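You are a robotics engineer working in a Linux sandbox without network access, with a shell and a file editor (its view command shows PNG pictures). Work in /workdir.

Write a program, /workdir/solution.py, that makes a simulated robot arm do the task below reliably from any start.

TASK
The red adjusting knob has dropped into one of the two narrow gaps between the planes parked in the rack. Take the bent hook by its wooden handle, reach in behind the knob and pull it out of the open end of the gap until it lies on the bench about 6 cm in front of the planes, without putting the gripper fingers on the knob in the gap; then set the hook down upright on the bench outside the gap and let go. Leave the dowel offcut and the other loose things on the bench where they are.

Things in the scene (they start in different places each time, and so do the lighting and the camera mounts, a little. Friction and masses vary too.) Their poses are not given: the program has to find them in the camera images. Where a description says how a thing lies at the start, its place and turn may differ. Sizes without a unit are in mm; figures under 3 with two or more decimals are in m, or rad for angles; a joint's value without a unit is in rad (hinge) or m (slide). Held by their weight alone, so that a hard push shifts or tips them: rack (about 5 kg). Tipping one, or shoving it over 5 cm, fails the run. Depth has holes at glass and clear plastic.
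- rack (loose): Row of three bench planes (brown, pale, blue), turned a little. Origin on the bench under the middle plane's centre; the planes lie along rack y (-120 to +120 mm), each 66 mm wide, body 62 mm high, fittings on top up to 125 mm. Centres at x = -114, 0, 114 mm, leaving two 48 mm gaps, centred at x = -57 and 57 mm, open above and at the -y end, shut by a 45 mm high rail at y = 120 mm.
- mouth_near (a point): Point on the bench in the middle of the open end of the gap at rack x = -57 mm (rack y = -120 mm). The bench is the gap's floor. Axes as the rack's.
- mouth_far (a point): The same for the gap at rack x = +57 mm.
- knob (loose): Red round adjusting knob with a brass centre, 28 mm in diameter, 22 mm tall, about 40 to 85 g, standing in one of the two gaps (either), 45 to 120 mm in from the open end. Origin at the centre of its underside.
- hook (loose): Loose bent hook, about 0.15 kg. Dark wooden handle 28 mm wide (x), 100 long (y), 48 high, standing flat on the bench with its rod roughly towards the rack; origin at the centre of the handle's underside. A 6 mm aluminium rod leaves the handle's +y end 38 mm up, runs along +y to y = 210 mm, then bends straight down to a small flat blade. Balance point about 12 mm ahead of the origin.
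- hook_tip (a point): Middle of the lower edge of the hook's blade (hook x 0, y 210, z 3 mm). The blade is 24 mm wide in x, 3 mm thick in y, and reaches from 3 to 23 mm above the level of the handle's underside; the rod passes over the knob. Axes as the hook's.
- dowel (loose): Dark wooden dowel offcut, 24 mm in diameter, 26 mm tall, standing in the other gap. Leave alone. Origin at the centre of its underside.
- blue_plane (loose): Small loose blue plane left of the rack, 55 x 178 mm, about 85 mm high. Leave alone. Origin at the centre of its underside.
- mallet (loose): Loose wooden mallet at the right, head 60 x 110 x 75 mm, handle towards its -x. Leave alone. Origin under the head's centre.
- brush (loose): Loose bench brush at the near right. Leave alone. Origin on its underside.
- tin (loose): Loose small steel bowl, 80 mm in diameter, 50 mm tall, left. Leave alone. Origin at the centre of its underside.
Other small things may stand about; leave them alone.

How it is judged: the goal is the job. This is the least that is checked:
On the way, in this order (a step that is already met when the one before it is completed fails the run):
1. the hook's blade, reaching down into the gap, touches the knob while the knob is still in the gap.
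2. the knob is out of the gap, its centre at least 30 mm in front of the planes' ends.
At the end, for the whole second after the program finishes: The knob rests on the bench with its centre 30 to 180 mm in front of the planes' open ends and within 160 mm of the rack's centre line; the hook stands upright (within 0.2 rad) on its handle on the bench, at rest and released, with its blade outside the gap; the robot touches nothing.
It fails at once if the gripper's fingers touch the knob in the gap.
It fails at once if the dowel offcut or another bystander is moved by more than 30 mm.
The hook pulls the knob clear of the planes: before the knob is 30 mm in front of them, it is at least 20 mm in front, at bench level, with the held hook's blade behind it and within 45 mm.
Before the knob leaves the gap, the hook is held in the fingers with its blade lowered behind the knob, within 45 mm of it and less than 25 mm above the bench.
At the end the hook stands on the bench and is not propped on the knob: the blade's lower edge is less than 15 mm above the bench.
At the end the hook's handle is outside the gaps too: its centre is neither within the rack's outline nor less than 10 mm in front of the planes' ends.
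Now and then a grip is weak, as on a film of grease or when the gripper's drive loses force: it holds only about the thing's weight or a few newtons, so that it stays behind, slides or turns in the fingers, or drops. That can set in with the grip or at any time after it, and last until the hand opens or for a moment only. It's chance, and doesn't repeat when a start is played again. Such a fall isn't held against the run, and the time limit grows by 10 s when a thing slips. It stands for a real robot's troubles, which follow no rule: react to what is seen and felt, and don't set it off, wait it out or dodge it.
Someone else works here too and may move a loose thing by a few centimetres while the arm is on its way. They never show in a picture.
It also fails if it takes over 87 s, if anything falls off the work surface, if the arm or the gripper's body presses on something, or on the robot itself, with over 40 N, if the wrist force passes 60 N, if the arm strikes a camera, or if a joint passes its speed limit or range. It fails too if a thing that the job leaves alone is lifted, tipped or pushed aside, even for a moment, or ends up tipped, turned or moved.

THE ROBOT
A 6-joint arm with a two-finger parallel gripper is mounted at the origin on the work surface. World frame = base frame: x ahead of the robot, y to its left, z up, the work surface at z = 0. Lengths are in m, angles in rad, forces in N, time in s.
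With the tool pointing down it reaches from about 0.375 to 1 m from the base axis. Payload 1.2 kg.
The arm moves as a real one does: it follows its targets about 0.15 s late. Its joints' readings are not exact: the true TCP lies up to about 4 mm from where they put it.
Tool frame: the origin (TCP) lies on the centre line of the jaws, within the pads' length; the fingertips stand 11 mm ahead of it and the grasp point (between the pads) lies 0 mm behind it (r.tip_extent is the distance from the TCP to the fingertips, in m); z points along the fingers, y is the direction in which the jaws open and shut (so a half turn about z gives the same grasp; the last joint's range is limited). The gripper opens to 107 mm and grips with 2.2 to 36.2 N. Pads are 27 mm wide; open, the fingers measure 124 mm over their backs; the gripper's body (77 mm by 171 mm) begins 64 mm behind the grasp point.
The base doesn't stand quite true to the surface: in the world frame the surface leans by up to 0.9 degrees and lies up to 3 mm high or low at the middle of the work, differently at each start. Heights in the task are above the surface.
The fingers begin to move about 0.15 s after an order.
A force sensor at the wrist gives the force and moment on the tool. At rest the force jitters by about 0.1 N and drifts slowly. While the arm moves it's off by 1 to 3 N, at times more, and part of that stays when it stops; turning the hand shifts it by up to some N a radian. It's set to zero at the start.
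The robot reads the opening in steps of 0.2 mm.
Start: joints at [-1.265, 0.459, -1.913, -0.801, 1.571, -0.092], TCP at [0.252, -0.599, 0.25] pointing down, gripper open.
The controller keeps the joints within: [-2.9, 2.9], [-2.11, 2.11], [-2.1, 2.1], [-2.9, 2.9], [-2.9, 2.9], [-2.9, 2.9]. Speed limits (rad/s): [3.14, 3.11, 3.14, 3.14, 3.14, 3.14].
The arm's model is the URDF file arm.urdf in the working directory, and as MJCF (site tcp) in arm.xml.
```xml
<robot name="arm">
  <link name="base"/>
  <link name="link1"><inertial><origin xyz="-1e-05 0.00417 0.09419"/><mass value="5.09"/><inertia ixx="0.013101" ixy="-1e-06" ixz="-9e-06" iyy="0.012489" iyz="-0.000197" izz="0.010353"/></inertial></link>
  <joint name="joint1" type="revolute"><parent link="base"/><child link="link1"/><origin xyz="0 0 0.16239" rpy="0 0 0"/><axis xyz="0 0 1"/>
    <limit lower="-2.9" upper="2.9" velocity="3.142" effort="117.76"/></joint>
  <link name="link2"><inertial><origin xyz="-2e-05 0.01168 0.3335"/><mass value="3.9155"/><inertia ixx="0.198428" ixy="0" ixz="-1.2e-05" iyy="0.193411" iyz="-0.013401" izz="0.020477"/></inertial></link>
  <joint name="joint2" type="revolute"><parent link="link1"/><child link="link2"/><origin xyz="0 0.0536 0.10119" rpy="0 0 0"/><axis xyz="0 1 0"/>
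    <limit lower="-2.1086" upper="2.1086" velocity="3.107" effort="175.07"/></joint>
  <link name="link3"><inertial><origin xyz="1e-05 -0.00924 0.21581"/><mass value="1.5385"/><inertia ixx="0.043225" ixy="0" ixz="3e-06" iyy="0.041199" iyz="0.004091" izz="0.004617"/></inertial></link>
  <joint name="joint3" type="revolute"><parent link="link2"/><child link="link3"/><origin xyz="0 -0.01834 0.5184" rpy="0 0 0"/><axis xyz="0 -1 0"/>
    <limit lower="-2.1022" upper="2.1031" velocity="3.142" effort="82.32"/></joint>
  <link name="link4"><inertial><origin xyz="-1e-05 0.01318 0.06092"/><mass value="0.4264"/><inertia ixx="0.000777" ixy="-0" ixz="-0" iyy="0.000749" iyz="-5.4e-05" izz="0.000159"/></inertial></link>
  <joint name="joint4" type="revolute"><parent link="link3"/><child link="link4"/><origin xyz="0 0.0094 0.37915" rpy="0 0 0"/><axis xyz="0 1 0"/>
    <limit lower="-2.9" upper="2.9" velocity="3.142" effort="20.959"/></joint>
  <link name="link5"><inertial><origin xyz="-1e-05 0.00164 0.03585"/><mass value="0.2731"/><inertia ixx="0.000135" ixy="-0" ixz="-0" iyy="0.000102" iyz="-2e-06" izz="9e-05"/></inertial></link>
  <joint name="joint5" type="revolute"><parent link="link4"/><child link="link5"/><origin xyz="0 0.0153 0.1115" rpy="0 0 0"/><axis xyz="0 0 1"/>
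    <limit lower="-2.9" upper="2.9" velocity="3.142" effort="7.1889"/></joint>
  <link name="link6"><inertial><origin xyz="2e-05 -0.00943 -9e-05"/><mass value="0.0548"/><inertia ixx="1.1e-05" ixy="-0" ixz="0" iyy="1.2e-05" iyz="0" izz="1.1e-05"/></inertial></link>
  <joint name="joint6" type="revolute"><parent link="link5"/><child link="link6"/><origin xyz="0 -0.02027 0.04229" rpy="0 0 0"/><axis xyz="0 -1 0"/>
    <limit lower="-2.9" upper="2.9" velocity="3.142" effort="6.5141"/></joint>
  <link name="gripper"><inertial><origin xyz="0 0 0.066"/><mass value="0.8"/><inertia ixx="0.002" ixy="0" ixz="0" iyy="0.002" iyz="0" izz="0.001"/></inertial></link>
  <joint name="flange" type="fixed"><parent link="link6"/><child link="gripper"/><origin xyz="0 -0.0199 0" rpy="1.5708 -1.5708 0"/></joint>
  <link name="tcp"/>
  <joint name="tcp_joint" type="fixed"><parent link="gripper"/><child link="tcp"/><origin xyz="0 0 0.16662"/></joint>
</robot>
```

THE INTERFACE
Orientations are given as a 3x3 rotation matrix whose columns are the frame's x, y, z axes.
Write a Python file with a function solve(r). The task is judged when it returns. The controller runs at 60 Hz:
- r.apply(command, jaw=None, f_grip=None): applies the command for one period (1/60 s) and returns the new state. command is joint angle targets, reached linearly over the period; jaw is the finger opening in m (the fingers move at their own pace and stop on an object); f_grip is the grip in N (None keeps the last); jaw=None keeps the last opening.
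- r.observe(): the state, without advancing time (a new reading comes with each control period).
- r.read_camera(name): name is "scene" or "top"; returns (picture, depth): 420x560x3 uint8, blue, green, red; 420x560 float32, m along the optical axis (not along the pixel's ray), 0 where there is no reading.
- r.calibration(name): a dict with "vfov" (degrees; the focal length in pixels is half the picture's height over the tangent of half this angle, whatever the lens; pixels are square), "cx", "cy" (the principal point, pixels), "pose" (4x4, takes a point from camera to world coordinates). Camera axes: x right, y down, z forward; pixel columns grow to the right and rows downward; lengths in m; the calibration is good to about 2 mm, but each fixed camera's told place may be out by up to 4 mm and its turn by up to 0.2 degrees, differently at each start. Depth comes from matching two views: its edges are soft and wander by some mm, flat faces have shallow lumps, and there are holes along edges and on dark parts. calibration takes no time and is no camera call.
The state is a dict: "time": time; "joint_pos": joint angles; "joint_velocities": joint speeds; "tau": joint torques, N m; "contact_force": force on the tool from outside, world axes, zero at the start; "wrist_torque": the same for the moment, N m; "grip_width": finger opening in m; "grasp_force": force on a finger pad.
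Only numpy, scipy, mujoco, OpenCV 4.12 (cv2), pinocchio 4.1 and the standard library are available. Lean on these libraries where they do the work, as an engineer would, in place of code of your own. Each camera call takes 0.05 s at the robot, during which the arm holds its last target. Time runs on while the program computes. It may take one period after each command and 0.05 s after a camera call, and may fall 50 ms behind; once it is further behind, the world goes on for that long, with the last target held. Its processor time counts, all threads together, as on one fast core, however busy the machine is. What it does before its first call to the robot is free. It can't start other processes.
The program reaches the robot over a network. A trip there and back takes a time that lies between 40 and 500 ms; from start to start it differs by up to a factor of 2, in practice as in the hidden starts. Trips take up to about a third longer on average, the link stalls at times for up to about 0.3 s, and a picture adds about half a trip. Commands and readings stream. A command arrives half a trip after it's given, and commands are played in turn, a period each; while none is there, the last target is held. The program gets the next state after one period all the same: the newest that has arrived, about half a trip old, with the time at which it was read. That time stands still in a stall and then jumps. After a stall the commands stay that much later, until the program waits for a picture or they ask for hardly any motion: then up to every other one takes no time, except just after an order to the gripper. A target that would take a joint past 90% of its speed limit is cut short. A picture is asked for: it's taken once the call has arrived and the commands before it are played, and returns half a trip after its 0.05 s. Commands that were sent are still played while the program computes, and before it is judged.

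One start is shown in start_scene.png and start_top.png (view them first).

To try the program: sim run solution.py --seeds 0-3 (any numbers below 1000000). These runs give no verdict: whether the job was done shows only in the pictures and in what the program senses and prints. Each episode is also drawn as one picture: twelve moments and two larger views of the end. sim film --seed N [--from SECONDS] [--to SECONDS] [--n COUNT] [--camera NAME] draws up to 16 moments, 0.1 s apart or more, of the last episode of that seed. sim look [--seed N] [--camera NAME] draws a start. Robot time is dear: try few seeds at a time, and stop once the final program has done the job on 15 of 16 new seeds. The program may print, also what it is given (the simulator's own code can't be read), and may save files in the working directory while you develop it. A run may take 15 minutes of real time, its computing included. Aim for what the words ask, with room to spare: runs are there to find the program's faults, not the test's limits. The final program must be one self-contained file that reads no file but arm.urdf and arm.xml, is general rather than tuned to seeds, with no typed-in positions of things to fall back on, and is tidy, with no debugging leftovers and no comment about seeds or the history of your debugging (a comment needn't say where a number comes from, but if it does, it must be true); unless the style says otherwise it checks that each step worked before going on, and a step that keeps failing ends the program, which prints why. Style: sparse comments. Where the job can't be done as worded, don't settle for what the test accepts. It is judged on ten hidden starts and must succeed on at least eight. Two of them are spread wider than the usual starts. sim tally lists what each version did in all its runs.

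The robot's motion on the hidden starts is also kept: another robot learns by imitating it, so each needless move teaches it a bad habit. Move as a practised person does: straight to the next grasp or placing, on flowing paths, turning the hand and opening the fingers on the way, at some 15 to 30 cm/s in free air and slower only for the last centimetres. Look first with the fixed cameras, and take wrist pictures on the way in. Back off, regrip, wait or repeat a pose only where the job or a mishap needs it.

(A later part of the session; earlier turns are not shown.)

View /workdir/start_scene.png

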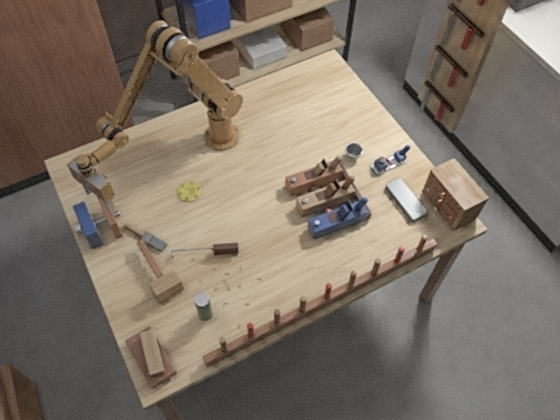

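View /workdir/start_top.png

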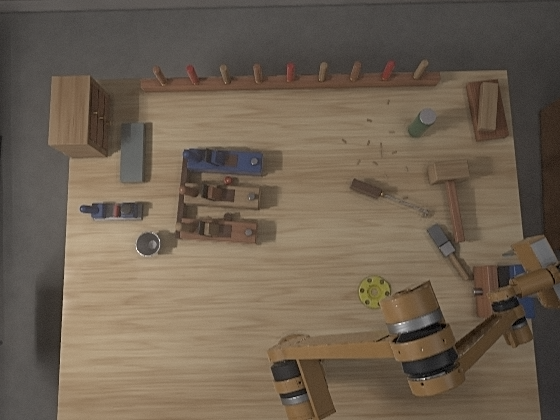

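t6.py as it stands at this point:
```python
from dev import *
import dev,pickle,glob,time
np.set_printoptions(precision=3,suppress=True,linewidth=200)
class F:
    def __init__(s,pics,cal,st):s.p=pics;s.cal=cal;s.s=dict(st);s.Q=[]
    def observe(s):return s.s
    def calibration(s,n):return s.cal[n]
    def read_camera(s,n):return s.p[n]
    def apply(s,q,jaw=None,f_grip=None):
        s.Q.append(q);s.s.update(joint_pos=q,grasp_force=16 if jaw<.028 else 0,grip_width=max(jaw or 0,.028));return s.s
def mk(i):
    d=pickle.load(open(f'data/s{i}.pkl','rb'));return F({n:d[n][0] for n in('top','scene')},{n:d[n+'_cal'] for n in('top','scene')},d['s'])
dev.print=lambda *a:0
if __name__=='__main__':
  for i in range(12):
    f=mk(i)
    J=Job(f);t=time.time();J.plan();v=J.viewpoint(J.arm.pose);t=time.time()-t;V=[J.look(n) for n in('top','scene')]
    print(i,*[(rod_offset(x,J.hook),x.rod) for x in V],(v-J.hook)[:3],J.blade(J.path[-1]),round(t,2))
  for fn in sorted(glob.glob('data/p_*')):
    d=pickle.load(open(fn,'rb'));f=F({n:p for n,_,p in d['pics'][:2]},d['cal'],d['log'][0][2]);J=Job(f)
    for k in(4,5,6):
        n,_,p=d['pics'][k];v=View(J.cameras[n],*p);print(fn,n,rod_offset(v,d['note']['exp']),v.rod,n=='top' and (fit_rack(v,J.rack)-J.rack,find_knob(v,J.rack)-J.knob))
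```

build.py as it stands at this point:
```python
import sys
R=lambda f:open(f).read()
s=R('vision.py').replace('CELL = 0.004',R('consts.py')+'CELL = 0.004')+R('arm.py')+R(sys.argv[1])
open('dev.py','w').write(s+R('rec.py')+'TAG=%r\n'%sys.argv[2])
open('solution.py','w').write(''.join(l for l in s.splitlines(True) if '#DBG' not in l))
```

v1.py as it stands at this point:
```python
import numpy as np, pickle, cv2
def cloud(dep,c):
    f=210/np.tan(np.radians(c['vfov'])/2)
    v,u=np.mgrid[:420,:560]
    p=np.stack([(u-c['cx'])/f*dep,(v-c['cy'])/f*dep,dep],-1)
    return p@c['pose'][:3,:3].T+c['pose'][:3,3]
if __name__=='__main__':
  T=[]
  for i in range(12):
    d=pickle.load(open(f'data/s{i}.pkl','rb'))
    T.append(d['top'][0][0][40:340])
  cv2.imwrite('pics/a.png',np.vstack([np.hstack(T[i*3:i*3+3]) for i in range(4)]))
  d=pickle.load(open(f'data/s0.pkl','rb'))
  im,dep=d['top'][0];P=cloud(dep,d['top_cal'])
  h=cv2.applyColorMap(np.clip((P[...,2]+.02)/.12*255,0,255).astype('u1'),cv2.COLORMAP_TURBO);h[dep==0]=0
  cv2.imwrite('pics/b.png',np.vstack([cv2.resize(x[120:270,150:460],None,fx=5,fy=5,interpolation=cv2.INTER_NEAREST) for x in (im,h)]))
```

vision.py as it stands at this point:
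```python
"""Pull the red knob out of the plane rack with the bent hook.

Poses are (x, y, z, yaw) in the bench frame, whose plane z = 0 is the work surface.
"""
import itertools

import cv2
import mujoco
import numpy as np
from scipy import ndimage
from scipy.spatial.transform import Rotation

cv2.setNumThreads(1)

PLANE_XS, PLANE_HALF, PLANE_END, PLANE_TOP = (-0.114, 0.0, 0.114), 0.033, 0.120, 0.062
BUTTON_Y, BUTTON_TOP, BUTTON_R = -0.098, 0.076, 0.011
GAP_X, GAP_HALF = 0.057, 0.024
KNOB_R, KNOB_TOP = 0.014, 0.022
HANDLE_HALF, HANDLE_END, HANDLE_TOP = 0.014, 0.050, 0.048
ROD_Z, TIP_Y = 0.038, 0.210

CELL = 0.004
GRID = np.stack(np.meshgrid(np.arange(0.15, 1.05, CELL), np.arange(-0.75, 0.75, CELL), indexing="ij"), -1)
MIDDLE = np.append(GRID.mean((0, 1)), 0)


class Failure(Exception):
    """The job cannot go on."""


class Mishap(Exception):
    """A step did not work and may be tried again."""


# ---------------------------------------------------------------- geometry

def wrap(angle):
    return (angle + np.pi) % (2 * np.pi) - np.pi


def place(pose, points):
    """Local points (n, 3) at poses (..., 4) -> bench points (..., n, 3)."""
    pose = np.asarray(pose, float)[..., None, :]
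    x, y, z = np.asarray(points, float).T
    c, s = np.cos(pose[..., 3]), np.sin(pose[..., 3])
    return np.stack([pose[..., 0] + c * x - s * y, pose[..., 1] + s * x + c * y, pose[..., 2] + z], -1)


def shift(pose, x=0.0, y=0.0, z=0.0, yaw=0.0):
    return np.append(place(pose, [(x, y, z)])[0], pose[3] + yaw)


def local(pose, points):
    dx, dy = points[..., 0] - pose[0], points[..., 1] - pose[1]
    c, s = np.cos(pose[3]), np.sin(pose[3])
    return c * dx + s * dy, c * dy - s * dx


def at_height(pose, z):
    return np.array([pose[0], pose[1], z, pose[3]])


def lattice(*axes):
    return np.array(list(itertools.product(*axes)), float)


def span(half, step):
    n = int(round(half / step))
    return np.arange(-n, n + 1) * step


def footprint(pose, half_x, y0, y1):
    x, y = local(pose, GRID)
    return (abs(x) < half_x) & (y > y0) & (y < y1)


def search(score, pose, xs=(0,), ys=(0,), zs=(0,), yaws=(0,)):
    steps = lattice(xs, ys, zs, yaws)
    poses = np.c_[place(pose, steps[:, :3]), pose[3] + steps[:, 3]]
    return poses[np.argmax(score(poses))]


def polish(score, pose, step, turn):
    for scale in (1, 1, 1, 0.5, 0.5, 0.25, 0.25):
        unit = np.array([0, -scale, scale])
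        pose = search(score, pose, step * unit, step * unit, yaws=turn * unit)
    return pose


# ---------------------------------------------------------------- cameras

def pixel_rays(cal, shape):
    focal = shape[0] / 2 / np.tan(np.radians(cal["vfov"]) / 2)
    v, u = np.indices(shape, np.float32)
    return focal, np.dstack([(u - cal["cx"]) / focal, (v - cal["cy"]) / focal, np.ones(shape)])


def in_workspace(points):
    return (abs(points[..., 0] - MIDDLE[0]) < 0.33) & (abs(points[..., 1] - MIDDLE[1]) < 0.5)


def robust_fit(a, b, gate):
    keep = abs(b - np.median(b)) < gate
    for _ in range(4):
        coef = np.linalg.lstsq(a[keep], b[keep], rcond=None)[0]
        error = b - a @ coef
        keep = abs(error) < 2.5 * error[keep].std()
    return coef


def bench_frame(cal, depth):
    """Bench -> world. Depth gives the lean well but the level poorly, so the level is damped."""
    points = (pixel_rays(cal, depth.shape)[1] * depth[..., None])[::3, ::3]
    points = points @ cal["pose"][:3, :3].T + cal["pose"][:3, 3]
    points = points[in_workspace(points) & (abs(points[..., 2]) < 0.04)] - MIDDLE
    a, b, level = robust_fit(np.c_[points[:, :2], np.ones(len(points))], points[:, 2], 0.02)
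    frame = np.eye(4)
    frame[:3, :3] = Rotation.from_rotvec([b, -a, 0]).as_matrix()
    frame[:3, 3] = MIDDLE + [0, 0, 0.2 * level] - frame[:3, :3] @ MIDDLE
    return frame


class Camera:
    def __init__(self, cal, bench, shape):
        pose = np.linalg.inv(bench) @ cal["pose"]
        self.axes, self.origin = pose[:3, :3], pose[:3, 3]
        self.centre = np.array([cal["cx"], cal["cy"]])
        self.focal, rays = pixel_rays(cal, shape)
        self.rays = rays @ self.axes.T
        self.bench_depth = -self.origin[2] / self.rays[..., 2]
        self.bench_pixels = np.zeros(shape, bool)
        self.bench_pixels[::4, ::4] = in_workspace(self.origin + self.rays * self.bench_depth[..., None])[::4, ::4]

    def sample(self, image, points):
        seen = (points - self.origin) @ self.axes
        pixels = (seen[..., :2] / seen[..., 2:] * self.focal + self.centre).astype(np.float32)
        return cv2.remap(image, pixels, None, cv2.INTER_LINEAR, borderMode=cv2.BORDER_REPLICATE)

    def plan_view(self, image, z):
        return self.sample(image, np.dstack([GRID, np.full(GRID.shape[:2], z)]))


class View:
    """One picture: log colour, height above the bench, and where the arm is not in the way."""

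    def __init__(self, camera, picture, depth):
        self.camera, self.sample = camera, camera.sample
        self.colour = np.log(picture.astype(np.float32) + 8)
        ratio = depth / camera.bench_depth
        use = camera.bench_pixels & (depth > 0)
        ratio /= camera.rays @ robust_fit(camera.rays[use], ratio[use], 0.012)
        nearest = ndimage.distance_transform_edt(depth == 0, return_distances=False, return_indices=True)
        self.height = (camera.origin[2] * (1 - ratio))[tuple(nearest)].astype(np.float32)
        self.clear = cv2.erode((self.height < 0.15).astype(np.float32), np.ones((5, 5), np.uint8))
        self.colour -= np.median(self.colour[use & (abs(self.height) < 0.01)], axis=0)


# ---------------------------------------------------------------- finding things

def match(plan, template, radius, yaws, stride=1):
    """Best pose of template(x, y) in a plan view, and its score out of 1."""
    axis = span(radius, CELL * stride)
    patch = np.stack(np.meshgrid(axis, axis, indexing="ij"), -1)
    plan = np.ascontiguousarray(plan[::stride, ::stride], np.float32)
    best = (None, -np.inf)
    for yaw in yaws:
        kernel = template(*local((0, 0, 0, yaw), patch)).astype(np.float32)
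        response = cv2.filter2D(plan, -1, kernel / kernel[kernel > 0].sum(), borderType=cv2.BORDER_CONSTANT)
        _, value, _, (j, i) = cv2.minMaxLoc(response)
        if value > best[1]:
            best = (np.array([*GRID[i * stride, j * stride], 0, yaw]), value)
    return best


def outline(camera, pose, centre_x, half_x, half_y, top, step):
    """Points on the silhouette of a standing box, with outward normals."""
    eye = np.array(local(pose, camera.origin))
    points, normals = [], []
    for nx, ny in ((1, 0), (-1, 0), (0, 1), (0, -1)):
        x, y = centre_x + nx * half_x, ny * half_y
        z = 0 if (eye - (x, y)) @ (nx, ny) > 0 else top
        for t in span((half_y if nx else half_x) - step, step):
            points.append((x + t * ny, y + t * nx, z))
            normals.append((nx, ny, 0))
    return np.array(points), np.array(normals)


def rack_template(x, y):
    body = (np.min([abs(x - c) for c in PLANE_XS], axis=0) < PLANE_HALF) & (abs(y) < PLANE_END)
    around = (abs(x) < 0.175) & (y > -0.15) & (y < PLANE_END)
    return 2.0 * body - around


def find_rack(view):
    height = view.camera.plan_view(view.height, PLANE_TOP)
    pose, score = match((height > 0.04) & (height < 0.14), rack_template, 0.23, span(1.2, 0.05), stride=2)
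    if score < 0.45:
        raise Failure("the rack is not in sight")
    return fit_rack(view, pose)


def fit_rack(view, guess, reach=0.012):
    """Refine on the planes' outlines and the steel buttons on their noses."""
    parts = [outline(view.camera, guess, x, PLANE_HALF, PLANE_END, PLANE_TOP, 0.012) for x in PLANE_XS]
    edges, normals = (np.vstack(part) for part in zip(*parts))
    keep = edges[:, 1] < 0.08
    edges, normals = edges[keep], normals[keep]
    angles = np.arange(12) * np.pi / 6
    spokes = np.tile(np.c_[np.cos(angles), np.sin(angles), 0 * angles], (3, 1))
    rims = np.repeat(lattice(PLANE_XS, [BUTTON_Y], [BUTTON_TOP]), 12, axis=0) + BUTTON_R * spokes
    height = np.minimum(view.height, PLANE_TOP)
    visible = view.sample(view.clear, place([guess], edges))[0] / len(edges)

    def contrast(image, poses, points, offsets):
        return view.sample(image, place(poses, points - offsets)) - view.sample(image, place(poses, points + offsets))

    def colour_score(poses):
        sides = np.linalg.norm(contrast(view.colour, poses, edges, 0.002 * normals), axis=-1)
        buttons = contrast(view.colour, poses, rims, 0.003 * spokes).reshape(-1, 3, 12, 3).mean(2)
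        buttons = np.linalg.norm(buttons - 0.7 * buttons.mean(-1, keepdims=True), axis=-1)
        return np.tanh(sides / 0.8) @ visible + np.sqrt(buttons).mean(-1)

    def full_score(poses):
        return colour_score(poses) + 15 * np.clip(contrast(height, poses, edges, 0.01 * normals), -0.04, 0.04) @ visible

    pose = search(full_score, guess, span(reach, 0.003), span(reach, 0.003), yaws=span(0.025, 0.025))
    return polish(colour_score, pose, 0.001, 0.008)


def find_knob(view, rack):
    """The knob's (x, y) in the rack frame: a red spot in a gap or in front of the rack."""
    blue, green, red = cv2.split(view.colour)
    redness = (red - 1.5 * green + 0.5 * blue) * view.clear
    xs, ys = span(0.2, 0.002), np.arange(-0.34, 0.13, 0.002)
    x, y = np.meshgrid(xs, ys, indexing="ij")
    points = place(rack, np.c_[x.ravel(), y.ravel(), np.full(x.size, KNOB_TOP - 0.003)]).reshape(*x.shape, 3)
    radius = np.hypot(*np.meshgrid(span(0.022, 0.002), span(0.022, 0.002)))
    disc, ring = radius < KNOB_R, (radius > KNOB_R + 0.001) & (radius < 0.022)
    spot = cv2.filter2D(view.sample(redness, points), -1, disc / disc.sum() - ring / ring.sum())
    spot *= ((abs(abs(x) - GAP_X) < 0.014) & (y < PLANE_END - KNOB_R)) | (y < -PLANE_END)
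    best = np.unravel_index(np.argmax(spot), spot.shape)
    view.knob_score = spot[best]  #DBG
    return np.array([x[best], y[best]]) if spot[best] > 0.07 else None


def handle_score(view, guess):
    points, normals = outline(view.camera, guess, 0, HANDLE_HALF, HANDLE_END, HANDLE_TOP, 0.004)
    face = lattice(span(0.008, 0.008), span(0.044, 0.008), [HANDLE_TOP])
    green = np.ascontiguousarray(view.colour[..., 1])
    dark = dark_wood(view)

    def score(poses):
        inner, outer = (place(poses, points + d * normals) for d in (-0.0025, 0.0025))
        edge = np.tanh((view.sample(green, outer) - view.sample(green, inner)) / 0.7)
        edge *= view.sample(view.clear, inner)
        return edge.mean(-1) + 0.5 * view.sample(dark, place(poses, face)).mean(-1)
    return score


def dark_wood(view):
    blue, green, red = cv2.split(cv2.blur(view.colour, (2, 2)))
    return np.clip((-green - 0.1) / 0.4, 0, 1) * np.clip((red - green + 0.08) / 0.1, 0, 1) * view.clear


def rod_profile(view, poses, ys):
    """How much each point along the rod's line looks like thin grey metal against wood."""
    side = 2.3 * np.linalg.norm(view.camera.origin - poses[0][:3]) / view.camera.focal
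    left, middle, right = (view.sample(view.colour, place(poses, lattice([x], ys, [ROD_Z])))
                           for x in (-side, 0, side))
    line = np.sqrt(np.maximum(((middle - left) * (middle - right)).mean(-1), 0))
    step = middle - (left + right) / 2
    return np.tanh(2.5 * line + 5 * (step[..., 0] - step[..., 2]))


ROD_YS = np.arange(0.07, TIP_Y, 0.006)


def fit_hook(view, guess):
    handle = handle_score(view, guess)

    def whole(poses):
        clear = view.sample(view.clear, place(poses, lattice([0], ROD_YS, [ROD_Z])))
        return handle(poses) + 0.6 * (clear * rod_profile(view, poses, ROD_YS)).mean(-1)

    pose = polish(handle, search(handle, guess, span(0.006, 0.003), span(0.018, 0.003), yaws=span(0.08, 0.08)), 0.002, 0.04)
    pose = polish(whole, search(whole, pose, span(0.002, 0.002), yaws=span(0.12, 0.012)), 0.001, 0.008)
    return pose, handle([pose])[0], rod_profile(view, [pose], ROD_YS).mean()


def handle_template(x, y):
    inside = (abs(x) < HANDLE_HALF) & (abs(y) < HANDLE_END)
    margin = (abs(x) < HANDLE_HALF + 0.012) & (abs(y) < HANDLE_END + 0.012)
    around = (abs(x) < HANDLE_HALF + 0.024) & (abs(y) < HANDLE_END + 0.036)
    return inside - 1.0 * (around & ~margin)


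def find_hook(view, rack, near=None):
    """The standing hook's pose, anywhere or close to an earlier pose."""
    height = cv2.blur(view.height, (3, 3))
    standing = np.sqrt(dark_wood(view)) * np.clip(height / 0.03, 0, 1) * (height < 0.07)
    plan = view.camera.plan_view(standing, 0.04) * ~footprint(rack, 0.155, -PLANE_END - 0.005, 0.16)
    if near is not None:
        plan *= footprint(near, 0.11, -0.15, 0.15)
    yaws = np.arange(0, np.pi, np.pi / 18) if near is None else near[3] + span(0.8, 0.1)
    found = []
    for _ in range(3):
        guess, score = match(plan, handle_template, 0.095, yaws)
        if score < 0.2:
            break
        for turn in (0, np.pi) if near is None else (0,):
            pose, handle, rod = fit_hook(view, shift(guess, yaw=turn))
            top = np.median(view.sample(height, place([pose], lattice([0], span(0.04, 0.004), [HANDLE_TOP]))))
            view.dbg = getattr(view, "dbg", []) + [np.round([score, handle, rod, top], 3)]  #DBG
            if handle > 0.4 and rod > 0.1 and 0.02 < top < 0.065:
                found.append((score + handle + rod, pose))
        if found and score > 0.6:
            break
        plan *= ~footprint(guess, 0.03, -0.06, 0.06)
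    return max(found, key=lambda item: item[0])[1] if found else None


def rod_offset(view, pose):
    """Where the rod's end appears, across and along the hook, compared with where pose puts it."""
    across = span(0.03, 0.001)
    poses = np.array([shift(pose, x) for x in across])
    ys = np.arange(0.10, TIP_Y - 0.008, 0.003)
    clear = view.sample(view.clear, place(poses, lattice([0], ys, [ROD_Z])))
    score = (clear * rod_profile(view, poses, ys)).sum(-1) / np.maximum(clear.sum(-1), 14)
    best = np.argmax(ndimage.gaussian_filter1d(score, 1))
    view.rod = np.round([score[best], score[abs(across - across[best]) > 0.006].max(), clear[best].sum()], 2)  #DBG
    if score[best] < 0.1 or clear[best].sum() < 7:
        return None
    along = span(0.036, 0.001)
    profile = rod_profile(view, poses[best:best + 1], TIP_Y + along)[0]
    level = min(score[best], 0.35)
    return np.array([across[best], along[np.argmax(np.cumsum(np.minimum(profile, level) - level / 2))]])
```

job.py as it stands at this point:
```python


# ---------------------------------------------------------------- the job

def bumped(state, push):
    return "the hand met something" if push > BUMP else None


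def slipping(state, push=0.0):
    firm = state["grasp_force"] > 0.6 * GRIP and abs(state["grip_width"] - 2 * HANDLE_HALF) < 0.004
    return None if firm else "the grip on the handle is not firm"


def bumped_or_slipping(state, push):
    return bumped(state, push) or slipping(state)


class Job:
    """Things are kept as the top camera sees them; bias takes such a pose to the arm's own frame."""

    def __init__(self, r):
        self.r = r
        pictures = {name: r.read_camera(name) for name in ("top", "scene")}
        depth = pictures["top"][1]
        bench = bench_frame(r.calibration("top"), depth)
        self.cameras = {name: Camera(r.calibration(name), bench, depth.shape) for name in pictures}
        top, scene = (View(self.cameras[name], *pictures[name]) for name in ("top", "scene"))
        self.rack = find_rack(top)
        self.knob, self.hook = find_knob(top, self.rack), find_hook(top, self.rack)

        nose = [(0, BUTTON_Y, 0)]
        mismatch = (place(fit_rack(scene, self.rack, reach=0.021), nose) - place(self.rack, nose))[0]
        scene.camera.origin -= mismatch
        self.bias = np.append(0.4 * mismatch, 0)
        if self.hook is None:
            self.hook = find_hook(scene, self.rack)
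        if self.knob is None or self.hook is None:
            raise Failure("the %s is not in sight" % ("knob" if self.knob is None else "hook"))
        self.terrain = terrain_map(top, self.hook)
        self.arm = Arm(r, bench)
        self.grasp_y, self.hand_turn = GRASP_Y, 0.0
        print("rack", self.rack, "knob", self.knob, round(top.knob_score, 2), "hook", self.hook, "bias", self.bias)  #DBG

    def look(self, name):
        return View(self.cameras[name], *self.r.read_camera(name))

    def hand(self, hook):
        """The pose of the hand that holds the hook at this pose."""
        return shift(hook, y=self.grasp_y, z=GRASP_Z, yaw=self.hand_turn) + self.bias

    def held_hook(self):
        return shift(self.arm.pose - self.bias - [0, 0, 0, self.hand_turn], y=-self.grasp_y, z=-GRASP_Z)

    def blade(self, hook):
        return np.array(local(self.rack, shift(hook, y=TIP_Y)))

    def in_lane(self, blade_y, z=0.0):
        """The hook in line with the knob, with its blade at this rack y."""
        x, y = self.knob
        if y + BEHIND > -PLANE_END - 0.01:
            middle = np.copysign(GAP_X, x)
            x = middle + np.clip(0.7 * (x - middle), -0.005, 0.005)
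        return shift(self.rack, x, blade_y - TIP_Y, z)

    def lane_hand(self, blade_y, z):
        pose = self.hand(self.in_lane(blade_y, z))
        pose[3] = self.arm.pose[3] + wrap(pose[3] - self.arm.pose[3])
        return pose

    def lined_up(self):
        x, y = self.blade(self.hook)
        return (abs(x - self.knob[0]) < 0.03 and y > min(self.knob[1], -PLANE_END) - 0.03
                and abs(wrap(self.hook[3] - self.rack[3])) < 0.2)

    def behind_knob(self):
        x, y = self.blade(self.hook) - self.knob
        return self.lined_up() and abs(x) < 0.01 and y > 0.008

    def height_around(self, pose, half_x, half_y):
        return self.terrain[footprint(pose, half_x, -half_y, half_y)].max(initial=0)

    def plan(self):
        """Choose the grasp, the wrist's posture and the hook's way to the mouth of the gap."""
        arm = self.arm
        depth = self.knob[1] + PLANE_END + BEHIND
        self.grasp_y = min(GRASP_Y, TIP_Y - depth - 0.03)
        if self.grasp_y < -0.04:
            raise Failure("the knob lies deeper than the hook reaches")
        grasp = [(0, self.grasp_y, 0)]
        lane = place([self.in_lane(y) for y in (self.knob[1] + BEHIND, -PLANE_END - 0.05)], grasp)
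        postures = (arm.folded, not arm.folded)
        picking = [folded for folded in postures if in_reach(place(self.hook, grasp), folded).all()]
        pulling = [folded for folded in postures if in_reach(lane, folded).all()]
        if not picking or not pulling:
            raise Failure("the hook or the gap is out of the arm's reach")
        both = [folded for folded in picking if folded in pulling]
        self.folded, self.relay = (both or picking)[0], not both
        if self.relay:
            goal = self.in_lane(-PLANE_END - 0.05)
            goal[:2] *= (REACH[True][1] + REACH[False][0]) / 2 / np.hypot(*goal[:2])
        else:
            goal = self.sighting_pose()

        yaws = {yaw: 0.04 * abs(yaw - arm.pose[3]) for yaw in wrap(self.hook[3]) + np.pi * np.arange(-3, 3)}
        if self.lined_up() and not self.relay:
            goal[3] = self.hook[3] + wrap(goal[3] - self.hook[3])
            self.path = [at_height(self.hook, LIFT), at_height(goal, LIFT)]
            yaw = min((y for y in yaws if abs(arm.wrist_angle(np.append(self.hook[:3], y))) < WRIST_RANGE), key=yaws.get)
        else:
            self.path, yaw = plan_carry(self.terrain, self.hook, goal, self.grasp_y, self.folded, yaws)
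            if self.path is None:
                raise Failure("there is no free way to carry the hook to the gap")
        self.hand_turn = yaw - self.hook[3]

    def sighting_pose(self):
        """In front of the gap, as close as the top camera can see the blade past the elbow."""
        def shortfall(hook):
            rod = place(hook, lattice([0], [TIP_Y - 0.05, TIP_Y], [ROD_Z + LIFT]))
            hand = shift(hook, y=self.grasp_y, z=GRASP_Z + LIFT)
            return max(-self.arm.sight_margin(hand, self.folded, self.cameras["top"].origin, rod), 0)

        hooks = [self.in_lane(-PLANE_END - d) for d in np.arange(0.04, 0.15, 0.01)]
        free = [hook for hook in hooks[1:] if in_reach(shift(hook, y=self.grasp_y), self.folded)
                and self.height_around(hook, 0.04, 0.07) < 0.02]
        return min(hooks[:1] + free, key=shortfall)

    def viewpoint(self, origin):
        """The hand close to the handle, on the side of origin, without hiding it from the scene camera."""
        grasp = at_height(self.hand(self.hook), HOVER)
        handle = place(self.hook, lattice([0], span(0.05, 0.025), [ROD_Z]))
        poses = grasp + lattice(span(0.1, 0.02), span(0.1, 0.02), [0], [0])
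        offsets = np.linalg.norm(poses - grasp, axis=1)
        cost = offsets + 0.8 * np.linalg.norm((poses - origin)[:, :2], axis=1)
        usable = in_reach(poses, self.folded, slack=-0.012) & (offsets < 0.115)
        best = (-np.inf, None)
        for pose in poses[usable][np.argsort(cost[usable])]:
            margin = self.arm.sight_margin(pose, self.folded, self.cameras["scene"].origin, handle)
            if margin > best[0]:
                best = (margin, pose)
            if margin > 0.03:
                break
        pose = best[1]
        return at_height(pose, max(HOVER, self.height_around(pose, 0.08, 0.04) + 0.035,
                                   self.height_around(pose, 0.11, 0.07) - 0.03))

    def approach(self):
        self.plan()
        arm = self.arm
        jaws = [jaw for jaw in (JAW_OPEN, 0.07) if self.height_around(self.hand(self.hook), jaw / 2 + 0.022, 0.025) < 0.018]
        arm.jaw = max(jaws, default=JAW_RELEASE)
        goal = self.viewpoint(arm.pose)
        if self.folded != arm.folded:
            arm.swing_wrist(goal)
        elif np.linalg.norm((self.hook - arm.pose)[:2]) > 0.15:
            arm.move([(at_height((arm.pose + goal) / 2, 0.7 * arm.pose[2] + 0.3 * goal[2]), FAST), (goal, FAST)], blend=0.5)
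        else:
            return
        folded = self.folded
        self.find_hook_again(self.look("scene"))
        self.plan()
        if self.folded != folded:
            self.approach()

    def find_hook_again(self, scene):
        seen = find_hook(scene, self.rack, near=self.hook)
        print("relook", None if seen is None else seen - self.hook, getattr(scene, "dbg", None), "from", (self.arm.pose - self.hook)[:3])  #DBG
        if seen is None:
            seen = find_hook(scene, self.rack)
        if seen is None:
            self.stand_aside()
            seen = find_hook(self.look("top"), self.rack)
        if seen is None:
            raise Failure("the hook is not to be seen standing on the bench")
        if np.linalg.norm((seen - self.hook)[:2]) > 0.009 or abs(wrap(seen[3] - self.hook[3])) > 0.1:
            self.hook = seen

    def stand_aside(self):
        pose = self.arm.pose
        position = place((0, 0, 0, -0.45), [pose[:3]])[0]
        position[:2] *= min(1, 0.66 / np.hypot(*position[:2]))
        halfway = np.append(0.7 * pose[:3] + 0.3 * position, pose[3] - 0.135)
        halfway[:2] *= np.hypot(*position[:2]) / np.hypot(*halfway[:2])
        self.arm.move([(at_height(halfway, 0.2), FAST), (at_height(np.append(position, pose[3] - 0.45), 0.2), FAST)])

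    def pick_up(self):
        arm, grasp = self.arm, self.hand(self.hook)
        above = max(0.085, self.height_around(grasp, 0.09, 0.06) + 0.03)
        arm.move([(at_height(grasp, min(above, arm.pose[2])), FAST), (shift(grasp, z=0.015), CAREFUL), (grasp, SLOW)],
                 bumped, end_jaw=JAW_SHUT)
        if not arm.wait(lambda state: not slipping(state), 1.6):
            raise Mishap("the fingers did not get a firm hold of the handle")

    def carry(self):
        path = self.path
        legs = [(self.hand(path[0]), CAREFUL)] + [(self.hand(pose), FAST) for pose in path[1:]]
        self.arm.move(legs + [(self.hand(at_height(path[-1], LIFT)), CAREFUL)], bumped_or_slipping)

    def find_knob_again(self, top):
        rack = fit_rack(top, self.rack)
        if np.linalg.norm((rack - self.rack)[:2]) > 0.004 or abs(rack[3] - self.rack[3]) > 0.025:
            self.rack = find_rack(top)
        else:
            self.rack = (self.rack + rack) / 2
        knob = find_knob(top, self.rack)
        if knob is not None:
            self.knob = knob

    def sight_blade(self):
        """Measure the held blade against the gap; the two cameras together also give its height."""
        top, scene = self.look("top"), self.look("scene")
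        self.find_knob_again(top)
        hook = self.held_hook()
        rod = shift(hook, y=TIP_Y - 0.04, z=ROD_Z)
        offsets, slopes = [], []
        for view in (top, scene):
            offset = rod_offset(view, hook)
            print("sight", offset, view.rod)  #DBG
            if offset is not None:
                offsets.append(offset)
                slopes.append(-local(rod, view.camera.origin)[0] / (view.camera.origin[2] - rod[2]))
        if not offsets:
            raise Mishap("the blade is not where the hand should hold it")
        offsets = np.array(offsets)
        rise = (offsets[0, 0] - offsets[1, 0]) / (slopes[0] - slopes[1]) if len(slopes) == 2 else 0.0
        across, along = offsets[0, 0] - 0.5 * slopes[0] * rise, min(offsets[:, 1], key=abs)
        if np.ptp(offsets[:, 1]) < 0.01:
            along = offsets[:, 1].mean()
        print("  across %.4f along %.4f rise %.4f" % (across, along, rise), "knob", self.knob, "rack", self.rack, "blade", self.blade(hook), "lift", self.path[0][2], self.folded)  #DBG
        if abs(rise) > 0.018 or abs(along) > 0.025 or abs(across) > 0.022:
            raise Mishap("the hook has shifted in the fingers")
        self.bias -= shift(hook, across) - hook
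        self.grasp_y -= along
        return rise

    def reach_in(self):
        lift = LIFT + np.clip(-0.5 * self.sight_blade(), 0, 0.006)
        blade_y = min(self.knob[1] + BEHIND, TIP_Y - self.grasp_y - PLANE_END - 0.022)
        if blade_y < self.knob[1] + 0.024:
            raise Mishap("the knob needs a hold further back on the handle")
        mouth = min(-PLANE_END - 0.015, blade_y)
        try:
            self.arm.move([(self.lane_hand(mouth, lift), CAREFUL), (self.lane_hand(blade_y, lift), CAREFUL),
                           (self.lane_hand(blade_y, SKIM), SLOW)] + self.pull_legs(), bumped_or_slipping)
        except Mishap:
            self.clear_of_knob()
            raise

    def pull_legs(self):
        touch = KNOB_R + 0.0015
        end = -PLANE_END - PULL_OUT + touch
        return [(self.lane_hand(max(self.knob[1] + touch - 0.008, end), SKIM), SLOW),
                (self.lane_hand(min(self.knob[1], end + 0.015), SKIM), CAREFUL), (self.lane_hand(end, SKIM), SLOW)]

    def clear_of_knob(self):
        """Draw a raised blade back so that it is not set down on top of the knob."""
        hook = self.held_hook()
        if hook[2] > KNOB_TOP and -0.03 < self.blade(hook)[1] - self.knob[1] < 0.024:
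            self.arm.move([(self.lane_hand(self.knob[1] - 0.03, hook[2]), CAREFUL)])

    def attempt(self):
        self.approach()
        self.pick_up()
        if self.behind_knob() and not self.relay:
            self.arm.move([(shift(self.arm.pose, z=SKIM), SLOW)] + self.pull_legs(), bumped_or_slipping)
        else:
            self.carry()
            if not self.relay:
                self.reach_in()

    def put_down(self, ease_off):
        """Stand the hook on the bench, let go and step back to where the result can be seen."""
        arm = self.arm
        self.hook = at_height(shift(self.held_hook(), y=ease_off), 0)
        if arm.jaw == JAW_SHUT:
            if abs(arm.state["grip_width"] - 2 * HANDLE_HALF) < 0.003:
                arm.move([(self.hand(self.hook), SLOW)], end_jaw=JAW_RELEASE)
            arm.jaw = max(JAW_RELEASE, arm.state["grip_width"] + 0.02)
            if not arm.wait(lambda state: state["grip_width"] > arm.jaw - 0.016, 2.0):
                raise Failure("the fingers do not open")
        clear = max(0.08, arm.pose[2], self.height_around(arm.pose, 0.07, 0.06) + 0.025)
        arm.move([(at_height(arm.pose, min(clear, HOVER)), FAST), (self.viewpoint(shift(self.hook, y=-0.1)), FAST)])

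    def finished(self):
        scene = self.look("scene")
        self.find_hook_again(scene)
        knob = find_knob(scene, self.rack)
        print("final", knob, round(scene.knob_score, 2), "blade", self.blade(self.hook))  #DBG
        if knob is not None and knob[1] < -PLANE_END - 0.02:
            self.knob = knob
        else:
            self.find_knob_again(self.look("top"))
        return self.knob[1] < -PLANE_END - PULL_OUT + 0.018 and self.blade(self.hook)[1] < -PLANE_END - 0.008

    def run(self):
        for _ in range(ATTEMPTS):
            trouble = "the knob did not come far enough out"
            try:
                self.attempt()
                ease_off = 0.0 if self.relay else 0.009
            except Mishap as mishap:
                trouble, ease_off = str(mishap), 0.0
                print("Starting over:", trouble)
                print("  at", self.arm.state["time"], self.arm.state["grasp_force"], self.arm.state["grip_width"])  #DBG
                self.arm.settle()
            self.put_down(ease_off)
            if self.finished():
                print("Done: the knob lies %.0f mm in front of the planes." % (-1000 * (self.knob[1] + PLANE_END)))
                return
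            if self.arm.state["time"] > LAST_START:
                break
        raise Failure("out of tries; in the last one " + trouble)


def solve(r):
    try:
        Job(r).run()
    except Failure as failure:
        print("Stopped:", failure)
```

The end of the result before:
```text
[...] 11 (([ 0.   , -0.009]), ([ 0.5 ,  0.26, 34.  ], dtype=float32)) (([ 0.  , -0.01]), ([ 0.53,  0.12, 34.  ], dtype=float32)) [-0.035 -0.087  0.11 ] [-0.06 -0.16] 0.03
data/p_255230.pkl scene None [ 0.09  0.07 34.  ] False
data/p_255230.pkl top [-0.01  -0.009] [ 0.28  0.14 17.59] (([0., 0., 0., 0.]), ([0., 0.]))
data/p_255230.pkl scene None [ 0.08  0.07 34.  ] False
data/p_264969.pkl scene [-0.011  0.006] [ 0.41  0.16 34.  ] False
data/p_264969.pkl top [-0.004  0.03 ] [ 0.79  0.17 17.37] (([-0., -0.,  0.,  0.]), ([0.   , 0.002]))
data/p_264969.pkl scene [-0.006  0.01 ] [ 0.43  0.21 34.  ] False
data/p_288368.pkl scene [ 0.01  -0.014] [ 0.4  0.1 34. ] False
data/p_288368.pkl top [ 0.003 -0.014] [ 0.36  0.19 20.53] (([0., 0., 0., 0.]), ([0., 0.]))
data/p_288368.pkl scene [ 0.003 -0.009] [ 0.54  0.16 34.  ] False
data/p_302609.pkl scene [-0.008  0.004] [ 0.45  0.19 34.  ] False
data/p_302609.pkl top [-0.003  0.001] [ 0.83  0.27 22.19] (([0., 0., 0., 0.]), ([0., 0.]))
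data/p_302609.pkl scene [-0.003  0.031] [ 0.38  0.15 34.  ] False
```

```bash
cd /workdir; cat > t7.py <<'E'
from t6 import *
C=[]
for i in range(12):
    J=Job(mk(i));C+=[(f'{i}{n}',J.look(n),J.hook) for n in('top','scene')]
for fn in sorted(glob.glob('data/p_*')):
    d=pickle.load(open(fn,'rb'));J=Job(F({n:p for n,_,p in d['pics'][:2]},d['cal'],d['log'][0][2]))
    for k in(5,6):
        n,_,p=d['pics'][k];C.append((fn[7:10]+n,View(J.cameras[n],*p),d['note']['exp']))
if __name__=='__main__':
  O=[]
  for name,v,h in C:
    P=place([shift(h,x) for x in span(.03,.001)],lattice([0],np.arange(.1,.24,.001),[ROD_Z]));c=v.sample(v.colour,P);w=v.sample(v.clear,P);w[:,100:]=0
    m=lambda a:(a*w).sum(1)/(w.sum(1)+1e-6)
    o=np.full((220,240,3),255,'u1');o[:70]=cv2.resize(np.clip(np.exp(c)*[100,130,150],0,255).astype('u1').transpose(1,0,2),(240,70))
    for a,col in((m(c.mean(-1))*150,(0,0,0)),(m(c[...,0]-c[...,2])*400,(255,0,0)),(m(v.sample(v.height,P))*2000,(0,0,255))):
        cv2.polylines(o,[np.c_[np.arange(61)*4,160-(a-np.median(a))].astype('i4')],False,col)
    cv2.putText(o,name,(2,85),0,.45,(0,0,0));o[:,0]=0;O.append(o)
  cv2.imwrite('pics/a.png',np.vstack([np.hstack(O[i*8:i*8+8]) for i in range(4)]))
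E
python3 t7.py
```

View /workdir/pics/a.png

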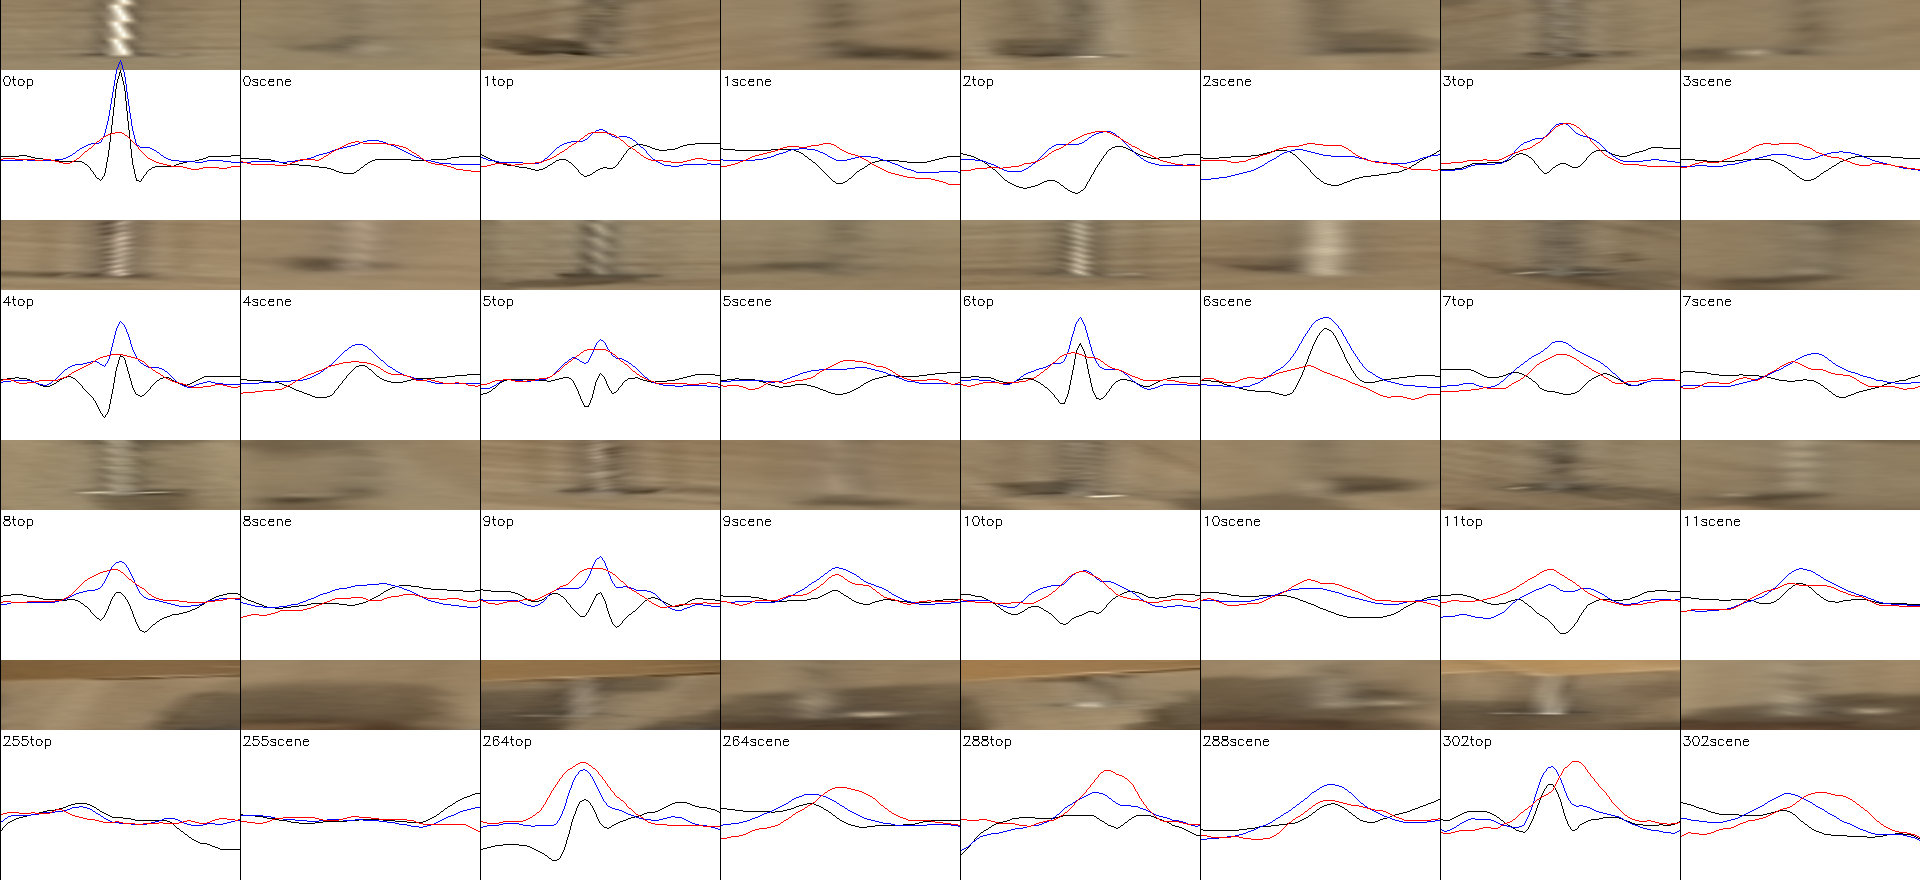

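```bash
cd /workdir; python3 - <<'E'
s=open('vision.py').read()
a=s.index('def rod_profile');b=s.index('ROD_YS =')
s=s[:a]+'''def rod_ridges(view, poses, ys):
    """How much greyer, and how much higher, each point on the rod's line is than its two sides."""
    side = 4 * np.linalg.norm(view.camera.origin - poses[0][:3]) / view.camera.focal
    lines = [place(poses, lattice([x], ys, [ROD_Z])) for x in (0, -side, side)]
    grey = [view.sample(view.greyness, line) for line in lines]
    height = [view.sample(view.height, line) for line in lines]
    return grey[0] - (grey[1] + grey[2]) / 2, height[0] - np.maximum(height[1], height[2])


def rod_profile(view, poses, ys):
    grey, height = rod_ridges(view, poses, ys)
    return np.tanh(5 * grey + 12 * np.maximum(height, 0))


'''+s[b:]
s=s.replace("ROD_YS = np.arange(0.07, TIP_Y, 0.006)\n\n\n","").replace("ROD_Z, TIP_Y = 0.038, 0.210\n","ROD_Z, TIP_Y = 0.038, 0.210\nROD_YS = np.arange(0.07, TIP_Y, 0.006)\nRIDGE_SHARE = 0.35      # the share of the thin rod's height that shows in the top camera's depth\n")
s=s.replace("< 0.01)], axis=0)\n","< 0.01)], axis=0)\n        self.greyness = self.colour[..., 0] - self.colour[..., 2]\n")
a=s.index('def rod_offset')
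s=s[:a]+'''def rod_offset(view, pose):
    """Where the rod's end appears (across, along, up), compared with where pose puts it."""
    across = span(0.03, 0.001)
    poses = np.array([shift(pose, x) for x in across])
    ys = np.arange(0.11, TIP_Y - 0.01, 0.003)
    clear = view.sample(view.clear, place(poses, lattice([0], ys, [ROD_Z])))
    score = (clear * rod_profile(view, poses, ys)).sum(-1) / np.maximum(clear.sum(-1), 12)
    best = np.argmax(ndimage.gaussian_filter1d(score, 2))
    view.rod = np.round([score[best], score[abs(across - across[best]) > 0.009].max(), clear[best].sum()], 2)  #DBG
    if score[best] < 0.2 or (clear[best] > 0.9).sum() < 6:
        return None
    along = span(0.028, 0.001)
    level = min(score[best], 0.6)
    profile = np.clip(rod_profile(view, [poses[best]], TIP_Y + 0.003 + along)[0], 0, level)
    ridge = np.median(rod_ridges(view, [poses[best]], ys[clear[best] > 0.9])[1])
    return np.array([across[best], along[np.argmax(np.cumsum(profile - level / 2))],
                     ridge / RIDGE_SHARE - ROD_Z - pose[2]])
'''
open('vision.py','w').write(s)
s=open('job.py').read()
a=s.index('    def sight_blade');b=s.index('    def reach_in')
s=s[:a]+'''    def sight_blade(self):
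        """Measure the held blade against the gap and return how far it has sagged."""
        self.arm.wait(slipping, SERVO_LAG)
        top, hook = self.look("top"), self.held_hook()
        self.find_knob_again(top)
        offset = rod_offset(top, hook)
        print("sight", offset, top.rod, "knob", self.knob, "blade", self.blade(hook), "lift", self.path[0][2], self.folded)  #DBG
        if offset is None or abs(offset[2]) > 0.013:
            offset = self.second_opinion(hook, offset)
        across, along, up = offset
        if slipping(self.r.observe()) or not -0.016 < up < 0.022 or max(abs(across), abs(along)) > 0.024:
            raise Mishap("the hook has shifted in the fingers")
        self.bias -= shift(hook, across) - hook
        self.grasp_y -= along
        return -up

    def second_opinion(self, hook, offset):
        """Judge a doubtful blade's height by the parallax between the two cameras."""
        other = rod_offset(self.look("scene"), hook)
        print("  second", other)  #DBG
        if offset is None and (other is None or abs(other[0]) > 0.012):
            raise Mishap("the blade is not where the hand should hold it")
        if offset is None or other is None:
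            return other * [1, 1, 0] if offset is None else offset
        eyes = np.array([self.cameras[name].origin for name in ("top", "scene")])
        slopes = local(hook, eyes)[0] / (eyes[:, 2] - ROD_Z - hook[2])
        up = (offset[0] - other[0]) / (slopes[1] - slopes[0])
        return np.append(offset[:2], 0.7 * up + 0.3 * offset[2])

'''+s[b:]
s=s.replace("np.clip(-0.5 * self.sight_blade()","np.clip(0.5 * self.sight_blade()")
s=s.replace("np.arange(0.04, 0.15, 0.01)","np.arange(0.045, 0.15, 0.01)")
open('job.py','w').write(s)
E
sed -i 's/^RATE = 60/RATE, SERVO_LAG = 60, 0.15/' consts.py; python3 build.py job.py a; python3 t6.py | sed 's/array//g;s/, dtype=float32//g'
```

```text
0 (([0.   , 0.   , 0.007]), ([ 0.88,  0.1 , 30.  ])) (([ 0.003, -0.001, -0.023]), ([ 0.31,  0.09, 30.  ])) [-0.053 -0.019  0.11 ] [ 0.056 -0.165] 0.03
1 (([ 0.   , -0.003, -0.003]), ([ 0.47,  0.15, 30.  ])) (None, ([ 0.19,  0.07, 30.  ])) [-0.052 -0.077  0.11 ] [ 0.056 -0.255] 0.03
2 (([ 0.001,  0.016, -0.008]), ([ 0.42,  0.14, 30.  ])) (([-0.008,  0.005, -0.02 ]), ([ 0.29,  0.13, 30.  ])) [-0.082 -0.049  0.11 ] [ 0.055 -0.165] 0.03
3 (([0.001, 0.   , 0.008]), ([ 0.53,  0.12, 30.  ])) (None, ([ 0.14,  0.12, 30.  ])) [-0.044 -0.108  0.11 ] [ 0.059 -0.165] 0.03
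4 (([ 0.   , -0.001, -0.007]), ([ 0.64,  0.13, 30.  ])) (([-0.001, -0.004, -0.015]), ([ 0.5 ,  0.08, 30.  ])) [-0.09  -0.076  0.11 ] [ 0.059 -0.195] 0.02
5 (([ 0.   , -0.005,  0.004]), ([ 0.59,  0.09, 30.  ])) (([ 0.003, -0.003, -0.017]), ([ 0.23,  0.08, 30.  ])) [-0.068 -0.043  0.11 ] [-0.06  -0.165] 0.03
6 (([ 0.   ,  0.001, -0.008]), ([ 0.7 ,  0.13, 30.  ])) (([ 0.   , -0.001, -0.025]), ([ 0.69,  0.13, 30.  ])) [-0.066 -0.082  0.11 ] [-0.052 -0.165] 0.03
7 (([ 0.   , -0.001, -0.001]), ([ 0.5 ,  0.08, 30.  ])) (([ 0.003, -0.003, -0.03 ]), ([ 0.37,  0.11, 30.  ])) [-0.036 -0.085  0.11 ] [ 0.058 -0.205] 0.03
8 (([ 0.   , -0.002, -0.   ]), ([ 0.55,  0.13, 30.  ])) (([ 0.005,  0.022, -0.045]), ([ 0.23,  0.14, 30.  ])) [-0.054 -0.09   0.11 ] [-0.055 -0.165] 0.03
9 (([ 0.   , -0.001,  0.003]), ([ 0.55,  0.09, 30.  ])) (([ 0.   , -0.005, -0.009]), ([ 0.49,  0.14, 30.  ])) [-0.075 -0.081  0.11 ] [-0.056 -0.165] 0.03
10 (([ 0.001,  0.004, -0.002]), ([ 0.41,  0.1 , 30.  ])) (([-0.002,  0.001, -0.016]), ([ 0.25,  0.06, 30.  ])) [-0.06  -0.051  0.11 ] [ 0.055 -0.175] 0.02
11 (([ 0.   , -0.008, -0.003]), ([ 0.36,  0.12, 30.  ])) (([ 0.003, -0.013, -0.025]), ([ 0.43,  0.13, 30.  ])) [-0.035 -0.087  0.11 ] [-0.061 -0.165] 0.03
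data/p_255230.pkl scene None [ 0.14  0.09 30.  ] False
data/p_255230.pkl top None [ 0.17  0.15 16.94] (([0., 0., 0., 0.]), ([0., 0.]))
data/p_255230.pkl scene None [ 0.13  0.08 30.  ] False
data/p_264969.pkl scene [-0.008  0.004 -0.032] [ 0.46  0.16 30.  ] False
data/p_264969.pkl top [-0.004  0.005  0.001] [ 0.73  0.09 16.7 ] (([-0., -0.,  0.,  0.]), ([0.   , 0.002]))
data/p_264969.pkl scene [-0.005  0.007 -0.06 ] [ 0.35  0.16 30.  ] False
data/p_288368.pkl scene [ 0.008 -0.02  -0.033] [ 0.41  0.13 30.  ] False
data/p_288368.pkl top [ 0.005  0.028 -0.02 ] [ 0.48  0.1  20.16] (([0., 0., 0., 0.]), ([0., 0.]))
data/p_288368.pkl scene [ 0.002 -0.013 -0.052] [ 0.51  0.1  30.  ] False
data/p_302609.pkl scene [-0.004  0.003 -0.037] [ 0.48  0.16 30.  ] False
data/p_302609.pkl top [-0.001 -0.003 -0.058] [ 0.58  0.07 21.47] (([0., 0., 0., 0.]), ([0., 0.]))
data/p_302609.pkl scene [-0.001  0.007 -0.058] [ 0.39  0.15 30.  ] False
```

```bash
cd /workdir; python3 - <<'E'
s=open('vision.py').read()
a=s.index('    along = span(0.028')
s=s[:a]+'''
    # Depth wanders a few mm from the colour picture, so its ridge is followed on its own.
    xs, along = span(0.026, 0.002), span(0.03, 0.001)
    rows = np.r_[ys[clear[best] > 0.9], TIP_Y + 0.003 + along]
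    height = view.sample(cv2.blur(view.height, (1, 1)), place([shift(poses[best], x) for x in xs], lattice([0], rows, [ROD_Z])))
    ridge = height[abs(xs) < 0.009].max(0) - np.median(height[abs(xs) > 0.019, :-len(along)])
    level = np.median(ridge[:-len(along)])
    end = np.argmax(np.cumsum(np.clip(ridge[-len(along):], 0, level) - 0.6 * level))
    return np.array([across[best], along[end], level / RIDGE_SHARE - ROD_Z - pose[2]])
'''
s=s.replace("cv2.blur(view.height, (1, 1))","view.height").replace("RIDGE_SHARE = 0.35","RIDGE_SHARE = 0.43")
open('vision.py','w').write(s)
E
python3 build.py job.py a; python3 t6.py | sed 's/array//g;s/, dtype=float32//g' | cut -c1-120
```

```text
0 (([ 0.   , -0.004,  0.003]), ([ 0.88,  0.1 , 30.  ])) (([ 0.003,  0.025, -0.003]), ([ 0.31,  0.09, 30.  ])) [-0.053 -0
1 (([0.   , 0.005, 0.   ]), ([ 0.47,  0.15, 30.  ])) (None, ([ 0.19,  0.07, 30.  ])) [-0.052 -0.077  0.11 ] [ 0.056 -0.2
2 (([ 0.001, -0.03 ,  0.013]), ([ 0.42,  0.14, 30.  ])) (([-0.008,  0.013, -0.005]), ([ 0.29,  0.13, 30.  ])) [-0.082 -0
3 (([ 0.001, -0.002,  0.012]), ([ 0.53,  0.12, 30.  ])) (None, ([ 0.14,  0.12, 30.  ])) [-0.044 -0.108  0.11 ] [ 0.059 -
4 (([0.   , 0.002, 0.005]), ([ 0.64,  0.13, 30.  ])) (([-0.001, -0.004, -0.001]), ([ 0.5 ,  0.08, 30.  ])) [-0.09  -0.07
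5 (([0.   , 0.003, 0.007]), ([ 0.59,  0.09, 30.  ])) (([ 0.003,  0.026, -0.008]), ([ 0.23,  0.08, 30.  ])) [-0.068 -0.04
6 (([ 0.   , -0.003,  0.006]), ([ 0.7 ,  0.13, 30.  ])) (([ 0.   ,  0.03 , -0.001]), ([ 0.69,  0.13, 30.  ])) [-0.066 -0
7 (([ 0.   , -0.007,  0.002]), ([ 0.5 ,  0.08, 30.  ])) (([0.003, 0.018, 0.   ]), ([ 0.37,  0.11, 30.  ])) [-0.036 -0.08
8 (([ 0.   , -0.002,  0.005]), ([ 0.55,  0.13, 30.  ])) (([ 0.005,  0.018, -0.023]), ([ 0.23,  0.14, 30.  ])) [-0.054 -0
9 (([0.   , 0.   , 0.009]), ([ 0.55,  0.09, 30.  ])) (([ 0.   ,  0.017, -0.007]), ([ 0.49,  0.14, 30.  ])) [-0.075 -0.08
10 (([ 0.001,  0.003, -0.001]), ([ 0.41,  0.1 , 30.  ])) (([-0.002, -0.005, -0.003]), ([ 0.25,  0.06, 30.  ])) [-0.06  -
11 (([ 0.   , -0.008,  0.004]), ([ 0.36,  0.12, 30.  ])) (([0.003, 0.03 , 0.003]), ([ 0.43,  0.13, 30.  ])) [-0.035 -0.0
data/p_255230.pkl scene None [ 0.14  0.09 30.  ] False
data/p_255230.pkl top None [ 0.17  0.15 16.94] (([0., 0., 0., 0.]), ([0., 0.]))
data/p_255230.pkl scene None [ 0.13  0.08 30.  ] False
data/p_264969.pkl scene [-0.008  0.03  -0.014] [ 0.46  0.16 30.  ] False
data/p_264969.pkl top [-0.004  0.002  0.01 ] [ 0.73  0.09 16.7 ] (([-0., -0.,  0.,  0.]), ([0.   , 0.002]))
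data/p_264969.pkl scene [-0.005  0.03  -0.017] [ 0.35  0.16 30.  ] False
data/p_288368.pkl scene [ 0.008 -0.023 -0.012] [ 0.41  0.13 30.  ] False
data/p_288368.pkl top [ 0.005 -0.019 -0.014] [ 0.48  0.1  20.16] (([0., 0., 0., 0.]), ([0., 0.]))
data/p_288368.pkl scene [ 0.002 -0.02  -0.022] [ 0.51  0.1  30.  ] False
data/p_302609.pkl scene [-0.004  0.03  -0.019] [ 0.48  0.16 30.  ] False
data/p_302609.pkl top [-0.001 -0.005  0.001] [ 0.58  0.07 21.47] (([0., 0., 0., 0.]), ([0., 0.]))
data/p_302609.pkl scene [-0.001  0.03  -0.019] [ 0.39  0.15 30.  ] False
```

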